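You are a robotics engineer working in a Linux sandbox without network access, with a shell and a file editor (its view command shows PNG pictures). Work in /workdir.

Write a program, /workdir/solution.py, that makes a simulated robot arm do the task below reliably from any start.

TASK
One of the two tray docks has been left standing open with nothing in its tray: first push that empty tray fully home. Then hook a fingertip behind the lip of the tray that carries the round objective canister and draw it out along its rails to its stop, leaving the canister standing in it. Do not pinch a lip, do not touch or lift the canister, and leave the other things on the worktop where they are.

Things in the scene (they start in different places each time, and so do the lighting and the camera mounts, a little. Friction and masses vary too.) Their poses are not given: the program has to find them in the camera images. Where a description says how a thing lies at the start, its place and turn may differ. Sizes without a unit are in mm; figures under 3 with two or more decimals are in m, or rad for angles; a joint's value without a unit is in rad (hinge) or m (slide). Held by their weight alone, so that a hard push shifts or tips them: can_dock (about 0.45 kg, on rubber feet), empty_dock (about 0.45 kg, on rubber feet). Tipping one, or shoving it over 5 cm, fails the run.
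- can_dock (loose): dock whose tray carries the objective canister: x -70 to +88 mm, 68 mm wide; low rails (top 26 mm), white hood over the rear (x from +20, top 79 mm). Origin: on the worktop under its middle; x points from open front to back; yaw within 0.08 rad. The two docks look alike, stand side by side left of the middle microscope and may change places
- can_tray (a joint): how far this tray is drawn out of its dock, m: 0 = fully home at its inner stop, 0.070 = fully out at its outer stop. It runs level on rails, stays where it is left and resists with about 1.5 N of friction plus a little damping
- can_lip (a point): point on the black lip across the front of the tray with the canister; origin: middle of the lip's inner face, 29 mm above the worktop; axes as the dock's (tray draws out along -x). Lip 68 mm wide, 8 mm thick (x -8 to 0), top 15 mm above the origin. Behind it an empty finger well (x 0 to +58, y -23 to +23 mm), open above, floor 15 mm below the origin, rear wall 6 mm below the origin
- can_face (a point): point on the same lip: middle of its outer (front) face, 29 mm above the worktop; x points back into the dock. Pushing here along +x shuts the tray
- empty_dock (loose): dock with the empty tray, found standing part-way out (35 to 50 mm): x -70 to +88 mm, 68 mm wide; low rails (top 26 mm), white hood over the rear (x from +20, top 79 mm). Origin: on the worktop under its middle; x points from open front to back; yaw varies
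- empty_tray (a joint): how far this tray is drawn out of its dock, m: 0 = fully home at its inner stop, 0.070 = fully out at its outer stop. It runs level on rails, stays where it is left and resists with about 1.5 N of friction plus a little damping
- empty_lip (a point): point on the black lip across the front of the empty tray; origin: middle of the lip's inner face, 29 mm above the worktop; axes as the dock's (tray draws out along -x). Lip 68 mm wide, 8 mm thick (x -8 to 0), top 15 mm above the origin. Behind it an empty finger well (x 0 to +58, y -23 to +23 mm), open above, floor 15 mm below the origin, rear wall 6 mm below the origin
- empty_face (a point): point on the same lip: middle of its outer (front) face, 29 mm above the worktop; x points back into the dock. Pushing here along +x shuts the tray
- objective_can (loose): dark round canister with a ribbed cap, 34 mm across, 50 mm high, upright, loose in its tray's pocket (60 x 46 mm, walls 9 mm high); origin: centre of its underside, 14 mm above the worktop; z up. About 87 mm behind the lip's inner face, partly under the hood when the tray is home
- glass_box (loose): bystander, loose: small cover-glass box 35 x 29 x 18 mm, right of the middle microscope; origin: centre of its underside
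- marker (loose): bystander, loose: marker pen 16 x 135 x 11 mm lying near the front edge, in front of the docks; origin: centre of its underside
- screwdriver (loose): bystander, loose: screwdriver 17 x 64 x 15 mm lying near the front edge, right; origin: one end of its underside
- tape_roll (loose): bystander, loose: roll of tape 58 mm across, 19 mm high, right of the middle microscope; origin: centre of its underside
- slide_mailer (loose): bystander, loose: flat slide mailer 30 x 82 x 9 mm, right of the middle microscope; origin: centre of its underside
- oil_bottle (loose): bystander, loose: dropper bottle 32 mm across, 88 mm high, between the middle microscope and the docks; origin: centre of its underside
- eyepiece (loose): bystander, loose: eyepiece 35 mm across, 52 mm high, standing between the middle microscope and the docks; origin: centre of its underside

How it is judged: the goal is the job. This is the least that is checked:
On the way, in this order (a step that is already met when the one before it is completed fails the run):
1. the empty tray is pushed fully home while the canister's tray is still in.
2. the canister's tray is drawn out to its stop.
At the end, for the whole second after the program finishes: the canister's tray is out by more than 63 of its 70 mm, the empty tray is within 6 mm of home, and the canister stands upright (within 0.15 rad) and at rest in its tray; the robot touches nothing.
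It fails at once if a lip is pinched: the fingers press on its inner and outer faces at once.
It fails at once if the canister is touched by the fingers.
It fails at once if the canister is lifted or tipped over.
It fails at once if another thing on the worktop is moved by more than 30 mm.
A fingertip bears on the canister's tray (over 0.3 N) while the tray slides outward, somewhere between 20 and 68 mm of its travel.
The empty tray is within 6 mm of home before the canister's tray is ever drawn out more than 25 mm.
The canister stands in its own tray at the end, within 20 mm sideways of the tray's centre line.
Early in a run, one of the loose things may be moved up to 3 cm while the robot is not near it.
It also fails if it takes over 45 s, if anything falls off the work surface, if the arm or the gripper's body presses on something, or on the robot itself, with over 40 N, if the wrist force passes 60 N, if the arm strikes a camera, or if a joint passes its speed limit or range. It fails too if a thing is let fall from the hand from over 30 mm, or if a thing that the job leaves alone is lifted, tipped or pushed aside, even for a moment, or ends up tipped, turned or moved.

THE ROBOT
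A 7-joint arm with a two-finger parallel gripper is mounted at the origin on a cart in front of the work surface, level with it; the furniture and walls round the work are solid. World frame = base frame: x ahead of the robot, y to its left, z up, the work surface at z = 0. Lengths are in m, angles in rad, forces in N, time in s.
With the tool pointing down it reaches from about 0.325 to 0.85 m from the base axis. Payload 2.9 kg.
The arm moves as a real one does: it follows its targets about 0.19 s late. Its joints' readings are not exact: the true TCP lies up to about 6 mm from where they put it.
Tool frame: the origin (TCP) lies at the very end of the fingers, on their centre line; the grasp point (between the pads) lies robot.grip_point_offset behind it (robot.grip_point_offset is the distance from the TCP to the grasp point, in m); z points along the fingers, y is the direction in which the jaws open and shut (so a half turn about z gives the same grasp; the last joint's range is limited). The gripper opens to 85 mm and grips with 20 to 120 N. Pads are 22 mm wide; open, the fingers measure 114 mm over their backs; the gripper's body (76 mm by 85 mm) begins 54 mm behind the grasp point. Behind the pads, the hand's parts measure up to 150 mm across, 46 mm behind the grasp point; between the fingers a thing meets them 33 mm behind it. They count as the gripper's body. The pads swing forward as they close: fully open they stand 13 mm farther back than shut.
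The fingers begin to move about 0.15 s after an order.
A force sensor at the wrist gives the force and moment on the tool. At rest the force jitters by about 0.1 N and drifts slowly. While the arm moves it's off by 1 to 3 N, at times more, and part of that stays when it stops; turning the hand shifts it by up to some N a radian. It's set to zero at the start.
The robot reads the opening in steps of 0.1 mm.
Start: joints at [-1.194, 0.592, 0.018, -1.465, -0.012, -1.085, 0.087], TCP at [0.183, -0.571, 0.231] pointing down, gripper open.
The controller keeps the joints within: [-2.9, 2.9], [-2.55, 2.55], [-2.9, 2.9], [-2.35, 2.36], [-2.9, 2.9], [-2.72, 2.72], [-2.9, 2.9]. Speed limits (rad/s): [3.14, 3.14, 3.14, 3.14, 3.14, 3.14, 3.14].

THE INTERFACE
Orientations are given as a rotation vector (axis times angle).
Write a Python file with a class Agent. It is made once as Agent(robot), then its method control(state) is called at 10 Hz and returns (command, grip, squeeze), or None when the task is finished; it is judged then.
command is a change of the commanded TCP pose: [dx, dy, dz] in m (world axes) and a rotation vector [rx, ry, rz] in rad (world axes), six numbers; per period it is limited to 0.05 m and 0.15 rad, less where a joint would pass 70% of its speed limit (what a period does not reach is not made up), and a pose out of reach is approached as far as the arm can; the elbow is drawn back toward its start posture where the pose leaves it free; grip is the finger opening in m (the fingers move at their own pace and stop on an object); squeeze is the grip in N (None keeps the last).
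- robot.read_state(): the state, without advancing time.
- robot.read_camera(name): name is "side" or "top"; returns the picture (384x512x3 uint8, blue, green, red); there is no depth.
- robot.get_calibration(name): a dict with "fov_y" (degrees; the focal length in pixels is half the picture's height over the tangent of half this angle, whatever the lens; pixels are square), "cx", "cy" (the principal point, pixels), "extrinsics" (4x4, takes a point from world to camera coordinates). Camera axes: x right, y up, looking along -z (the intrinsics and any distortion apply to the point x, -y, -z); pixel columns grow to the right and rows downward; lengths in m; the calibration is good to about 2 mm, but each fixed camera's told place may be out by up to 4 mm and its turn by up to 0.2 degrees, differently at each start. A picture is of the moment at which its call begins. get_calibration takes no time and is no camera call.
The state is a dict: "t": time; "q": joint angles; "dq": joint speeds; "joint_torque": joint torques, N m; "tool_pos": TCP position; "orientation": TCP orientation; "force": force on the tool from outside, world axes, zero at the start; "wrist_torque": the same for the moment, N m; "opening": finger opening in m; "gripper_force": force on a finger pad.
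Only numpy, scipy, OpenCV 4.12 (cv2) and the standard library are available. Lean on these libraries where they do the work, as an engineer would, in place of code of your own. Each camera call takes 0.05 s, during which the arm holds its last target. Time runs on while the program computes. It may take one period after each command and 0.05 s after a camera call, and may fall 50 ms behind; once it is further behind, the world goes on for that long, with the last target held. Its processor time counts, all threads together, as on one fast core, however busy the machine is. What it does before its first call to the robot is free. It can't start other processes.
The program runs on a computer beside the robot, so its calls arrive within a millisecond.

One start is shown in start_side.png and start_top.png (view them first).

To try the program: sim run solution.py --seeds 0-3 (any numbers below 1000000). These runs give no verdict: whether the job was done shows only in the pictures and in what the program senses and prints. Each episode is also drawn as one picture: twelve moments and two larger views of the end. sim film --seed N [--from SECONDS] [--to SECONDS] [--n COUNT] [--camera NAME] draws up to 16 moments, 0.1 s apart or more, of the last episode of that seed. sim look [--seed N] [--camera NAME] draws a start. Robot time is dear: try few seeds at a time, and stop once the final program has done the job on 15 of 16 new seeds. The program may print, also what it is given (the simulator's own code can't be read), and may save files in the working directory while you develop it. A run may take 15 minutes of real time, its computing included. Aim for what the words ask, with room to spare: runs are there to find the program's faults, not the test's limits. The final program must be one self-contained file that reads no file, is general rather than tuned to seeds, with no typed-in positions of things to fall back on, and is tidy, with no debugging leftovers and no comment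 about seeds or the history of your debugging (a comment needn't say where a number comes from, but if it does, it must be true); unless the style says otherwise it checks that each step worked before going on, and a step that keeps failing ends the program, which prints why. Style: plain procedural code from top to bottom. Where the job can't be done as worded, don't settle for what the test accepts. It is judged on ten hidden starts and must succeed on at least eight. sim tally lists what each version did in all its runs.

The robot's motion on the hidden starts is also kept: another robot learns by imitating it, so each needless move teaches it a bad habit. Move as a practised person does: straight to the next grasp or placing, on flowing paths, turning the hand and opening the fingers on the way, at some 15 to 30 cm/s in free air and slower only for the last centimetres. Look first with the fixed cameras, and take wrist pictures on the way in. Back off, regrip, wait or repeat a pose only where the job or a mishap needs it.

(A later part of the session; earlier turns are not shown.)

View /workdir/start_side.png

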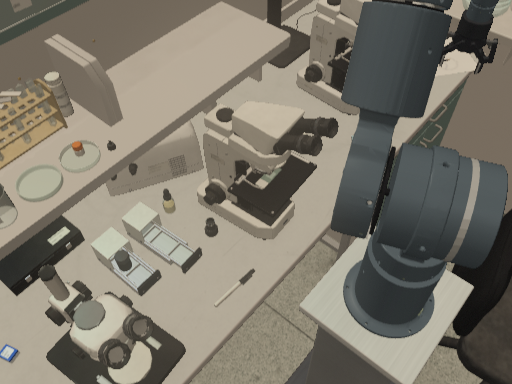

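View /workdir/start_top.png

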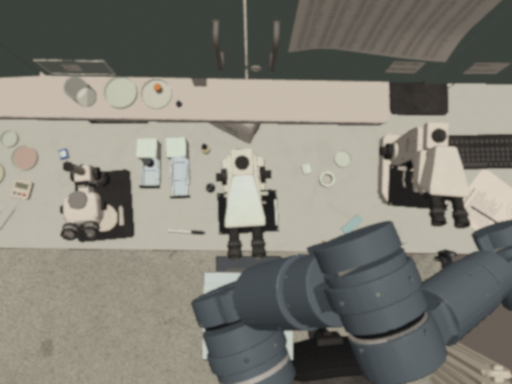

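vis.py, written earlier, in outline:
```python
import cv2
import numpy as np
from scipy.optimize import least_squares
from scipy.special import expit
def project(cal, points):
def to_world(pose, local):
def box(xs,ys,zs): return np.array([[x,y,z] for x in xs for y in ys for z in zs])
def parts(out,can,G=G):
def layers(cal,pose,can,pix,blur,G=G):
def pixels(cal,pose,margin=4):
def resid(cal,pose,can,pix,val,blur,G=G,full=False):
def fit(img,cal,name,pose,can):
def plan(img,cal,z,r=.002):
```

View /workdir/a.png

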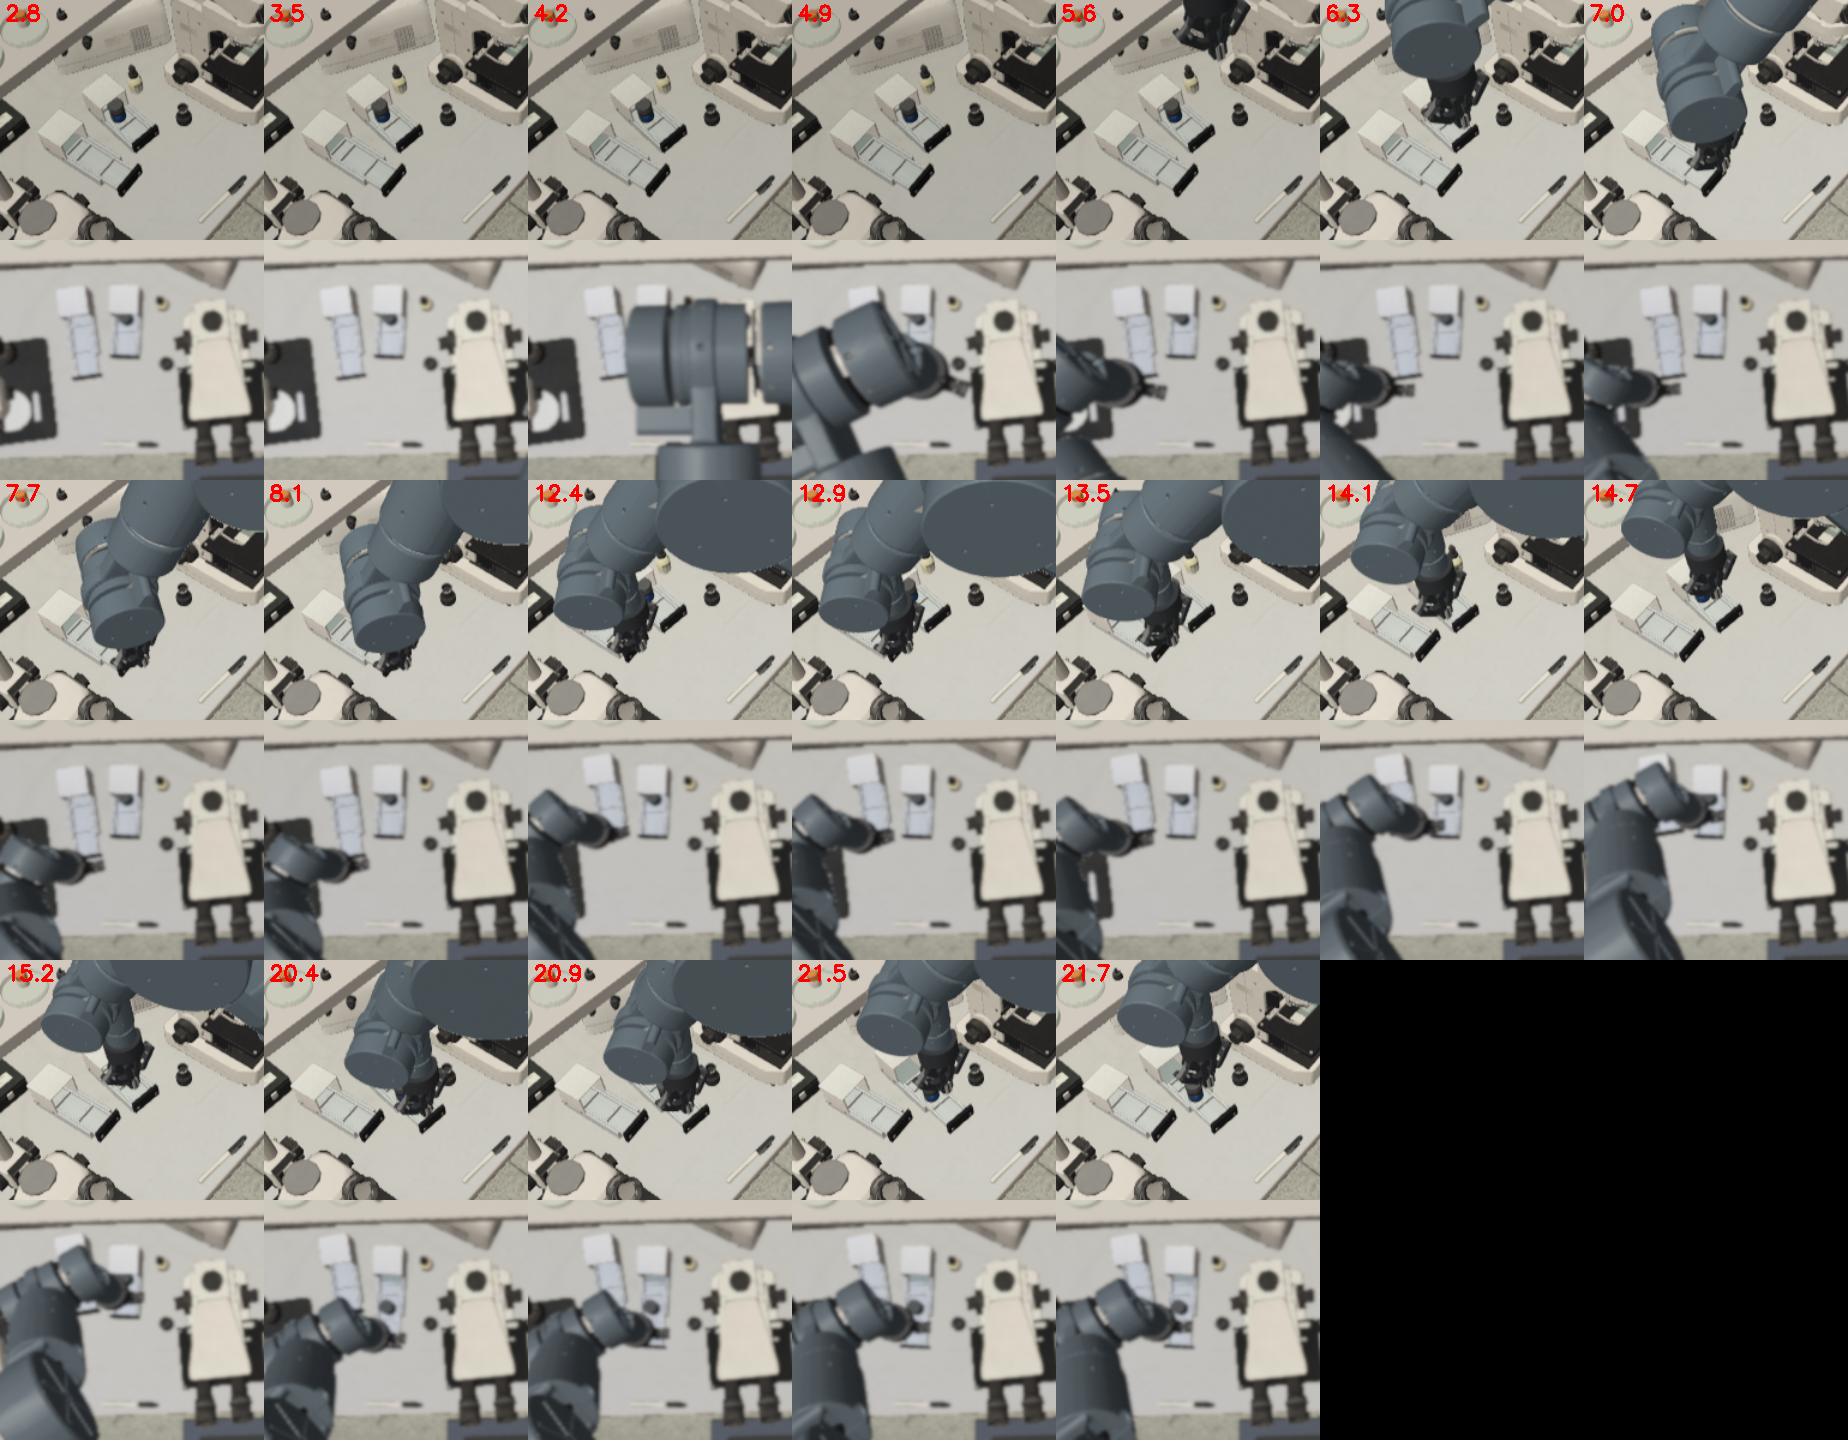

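```bash
cd /workdir; cat > t3.py <<'E'
from vis import *
import pickle
np.set_printoptions(precision=1,suppress=True,linewidth=170)
log,im,cal=pickle.load(open('data/run.pk','rb'))
for t,a,b in im:
    e=np.array([.4237,.338,.125,.045]);c=np.array([.4696,.2474,-.063,0])
    if t>12:e=np.array([.472,.344,.125,.0])
    if t>20:c=np.array([.4,.252,-.063,.07])
    o=[]
    for n,i in(('side',a),('top',b)):
        for p,can in((e,False),(c,True)):
            q,r=fit(i,cal[n],n,p,can);o.append(f'{q*1000} {r:.0f}')
    print('%.1f'%t,*o,sep=' | ')
cv2.imwrite('a.png',np.vstack([np.hstack([cv2.resize(im[k][1][190:320,80:220],None,fx=4,fy=4,interpolation=2) for k in (0,5,-1)]),np.hstack([cv2.resize(im[k][2][110:240,100:240],None,fx=4,fy=4,interpolation=2) for k in (12,13,14)])]))
E
OMP_NUM_THREADS=1 python t3.py
```

View /workdir/a.png

```text
0.0 | [423.4 340.7 127.   46.4] 11 | [469.3 250.8 -62.3   0.6] 12 | [424.  335.2 122.3  43.7] 6 | [469.8 243.9 -63.   -1.2] 7
0.7 | [423.4 340.7 127.   46.4] 11 | [469.3 250.8 -62.7   0.6] 12 | [424.  335.2 122.   43.7] 6 | [469.9 243.9 -63.   -1.2] 7
1.4 | [423.4 340.6 127.1  46.4] 11 | [469.3 250.8 -62.6   0.6] 12 | [424.  335.2 122.1  43.7] 6 | [469.9 243.9 -63.2  -1.2] 7
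2.1 | [423.4 340.7 127.   46.4] 11 | [469.3 250.8 -62.6   0.6] 12 | [424.  335.2 122.2  43.8] 6 | [469.8 243.9 -63.   -1.2] 7
2.8 | [423.4 340.7 127.1  46.4] 11 | [469.3 250.8 -62.5   0.6] 12 | [424.  335.3 122.   43.8] 6 | [469.8 243.9 -62.8  -1.2] 7
3.5 | [423.4 340.7 127.1  46.4] 11 | [469.3 250.8 -62.5   0.6] 12 | [424.  335.2 122.   43.8] 6 | [469.9 243.9 -63.4  -1.2] 7
4.2 | [423.4 340.7 127.   46.4] 11 | [469.3 250.9 -62.6   0.6] 12 | [425.4 325.9 183.8  43.3] 20 | [482.6 249.9 -38.7   7.6] 26
4.9 | [423.4 340.7 127.1  46.4] 11 | [469.3 250.8 -62.7   0.6] 12 | [425.9 305.3 347.3  78. ] 26 | [471.2 250.8 -89.5  -0.3] 44
5.6 | [423.4 340.7 127.   46.4] 11 | [469.3 250.8 -62.5   0.6] 12 | [422.7 352.   27.3  45.2] 36 | [469.9 243.9 -63.2  -1.2] 7
6.3 | [423.4 340.6 127.3  46.4] 12 | [ 468.4  249.1 -373.    34.5] 48 | [423.1 339.7  97.2  44.4] 25 | [469.8 243.9 -62.9  -1.2] 7
7.0 | [423.6 339.9 132.3  46.8] 46 | [ 470.2  270.4 -259.3   -9. ] 26 | [422.8 339.9  96.4  44.7] 25 | [469.8 243.9 -62.8  -1.2] 7
7.7 | [417.6 314.9  69.8  55.2] 39 | [468.3 251.7 -21.9  25.9] 23 | [420.6 344.8  68.3  47. ] 32 | [469.8 243.9 -62.9  -1.2] 7
8.1 | [417.1 320.7  88.   55.2] 39 | [ 464.2  265.4 -267.3   28.4] 26 | [419.6 343.   78.5  48.2] 33 | [469.8 243.9 -63.1  -1.2] 7
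12.4 | [497.2 329.3 150.6 -15.2] 43 | [468.3 253.2  21.4  33.6] 50 | [474.  364.4 -10.4  -2.4] 43 | [469.8 243.9 -63.   -1.2] 7
12.9 | [493.9 319.4 242.5 -11. ] 43 | [467.8 253.6  17.2  26.3] 50 | [479.1 342.6 119.1  14.9] 43 | [469.9 244.  -63.2  -1.2] 8
13.5 | [484.6 331.5  70.3   9.3] 44 | [468.7 257.6 -22.2  30.4] 47 | [478.5 350.5  67.4  16.3] 38 | [469.8 243.9 -62.9  -1.2] 7
14.1 | [482.1 346.  143.1  16.3] 15 | [ 468.4  249.3 -194.    19.7] 53 | [457.8 347.8  71.1  29.3] 44 | [ 472.2  249.9 -113.5   -3.2] 32
14.7 | [482.1 346.  143.5  16.4] 12 | [ 468.6  249.1 -275.1   -7.7] 46 | [469.9 322.9 354.4  -5. ] 45 | [ 493.   291.5 -403.   -11.6] 30
15.2 | [482.1 346.  143.4  16.4] 11 | [ 468.   249.  -271.7   20.8] 50 | [470.9 315.7 359.1   2.3] 49 | [ 489.   280.7 -312.9  -11.2] 31
20.4 | [482.1 346.  143.4  16.4] 12 | [ 397.5  250.  -146.4   83.5] 43 | [474.6 349.5  72.8  19. ] 34 | [ 405.8  265.8 -153.7   63.5] 38
20.9 | [482.1 346.  143.4  16.4] 11 | [ 397.3  250.2 -153.2   80.2] 46 | [453.3 346.5  86.4  14.4] 35 | [ 403.6  273.7 -194.9   66.3] 37
21.5 | [482.1 346.  143.4  16.4] 11 | [ 398.1  252.8 -176.8   90.7] 46 | [451.4 348.5 234.2  22.1] 39 | [ 398.7  282.  -233.5   73.4] 34
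21.7 | [482.1 346.  143.3  16.4] 11 | [398.3 254.3   9.6  67.5] 50 | [452.  353.7 188.2  26.3] 41 | [ 398.9  283.1 -239.3   73.6] 33
```

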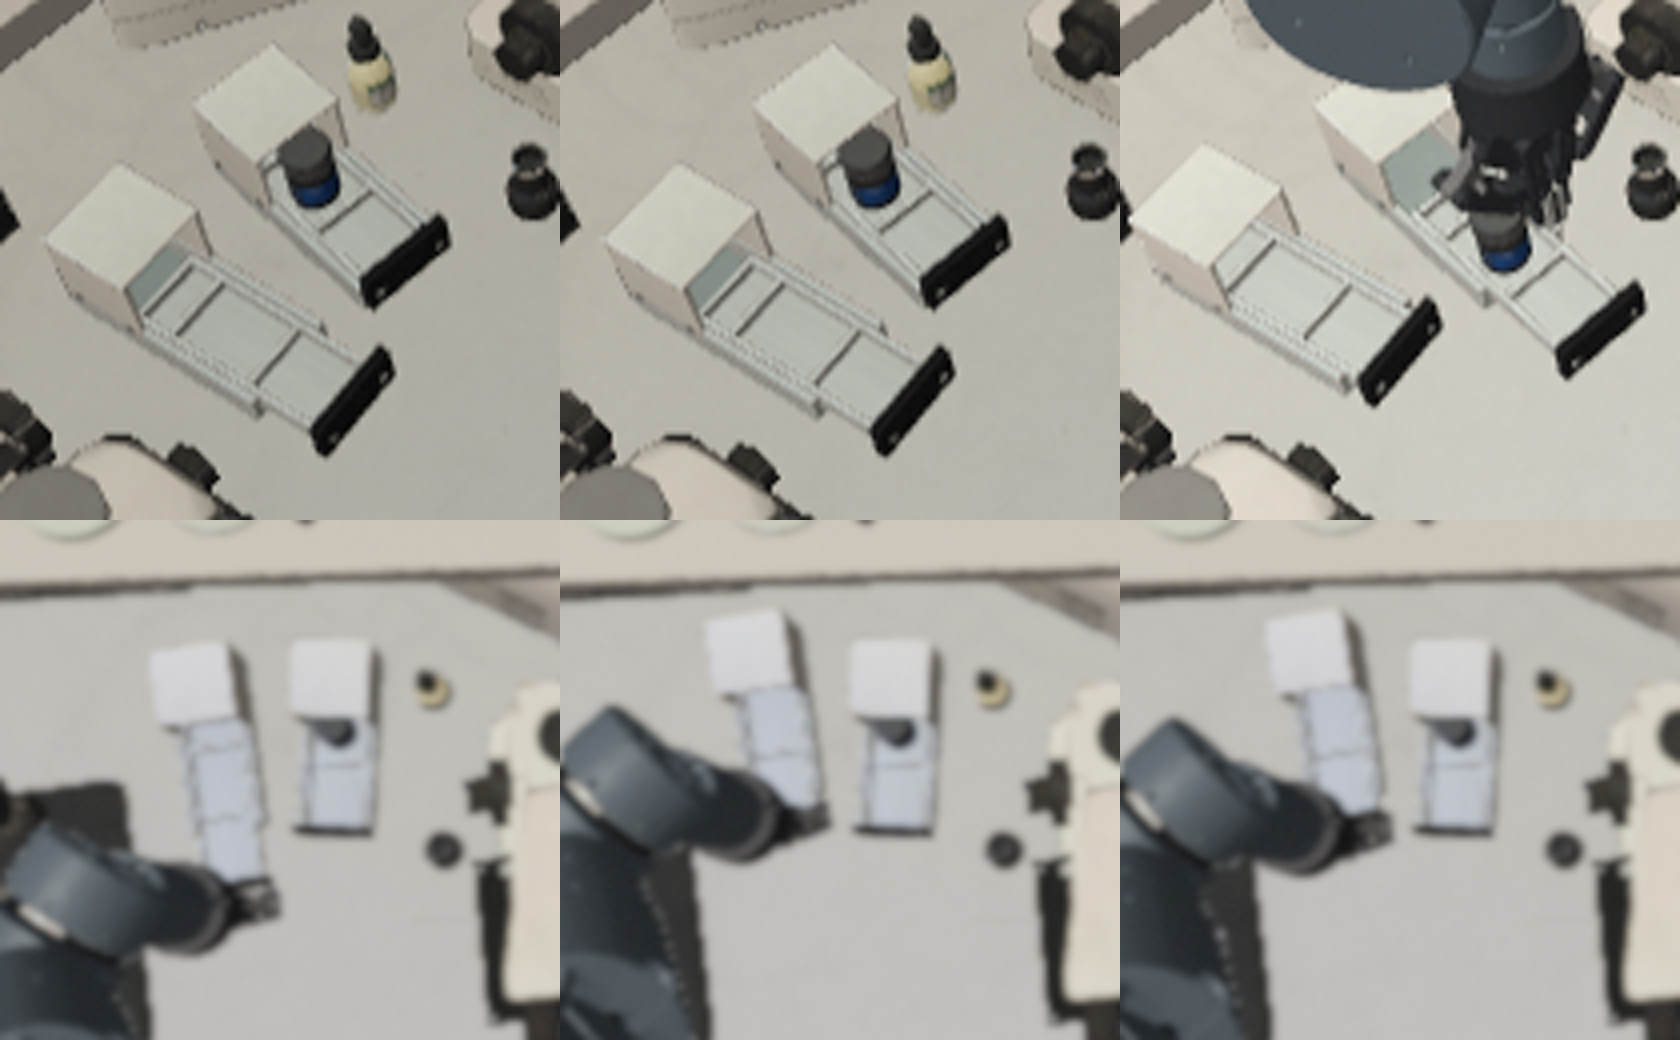

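```bash
cd /workdir; cat > kin.py <<'E'
import pickle,numpy as np,cv2
from scipy.optimize import least_squares
from scipy.spatial.transform import Rotation as R
from vis import project
np.set_printoptions(precision=3,suppress=True)
log,im,cal=pickle.load(open('data/run.pk','rb'))
Q=np.array([s['q'] for s,_ in log]);P=np.array([s['tool_pos'] for s,_ in log])
def fk(x,q):
    r=R.from_euler('z',q[:,:1]);p=np.array([0,0,x[0]])+r.apply([x[5],0,0])
    r=r*R.from_euler('y',q[:,1:2])*R.from_euler('z',q[:,2:3]);e=p+r.apply([0,x[4],x[1]])
    r=r*R.from_euler('y',-q[:,3:4])*R.from_euler('z',q[:,4:5]);w=e+r.apply([0,0,x[2]])
    r=r*R.from_euler('y',-q[:,5:6]);return w+r.apply([0,x[6],x[3]]),w,e
r=least_squares(lambda x:(fk(x,Q)[0]-P).ravel(),[.33,.45,.4,.3,0,0,0]);print(r.x,abs(r.fun).max())
t,a,b=im[12];i=np.argmin([abs(s['t']-t) for s,_ in log]);print(P[i],fk(r.x,Q[i:i+1]))
a=cv2.resize(a,None,fx=2,fy=2);b=cv2.resize(b,None,fx=2,fy=2)
w=fk(r.x,Q[i:i+1])[1][0];q=Q[i,0]
for I,n in((a,'side'),(b,'top')):
  for l in(0,.05,.1,.15):
    cv2.circle(I,tuple((project(cal[n],w+l*np.array([-np.sin(q),np.cos(q),0]))*2).astype(int)),3,(0,0,255),-1)
cv2.imwrite('a.png',np.hstack([a[:,:700],b[:,:700]]))
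E
python kin.py
```

View /workdir/a.png

```text
[-0.183  0.435  0.384 -0.234  0.058  0.021 -0.106] 0.022107026295668075
[0.383 0.333 0.033] (array([[0.376, 0.328, 0.047]]), array([[ 0.287,  0.386, -0.188]]), array([[0.189, 0.238, 0.153]]))
```

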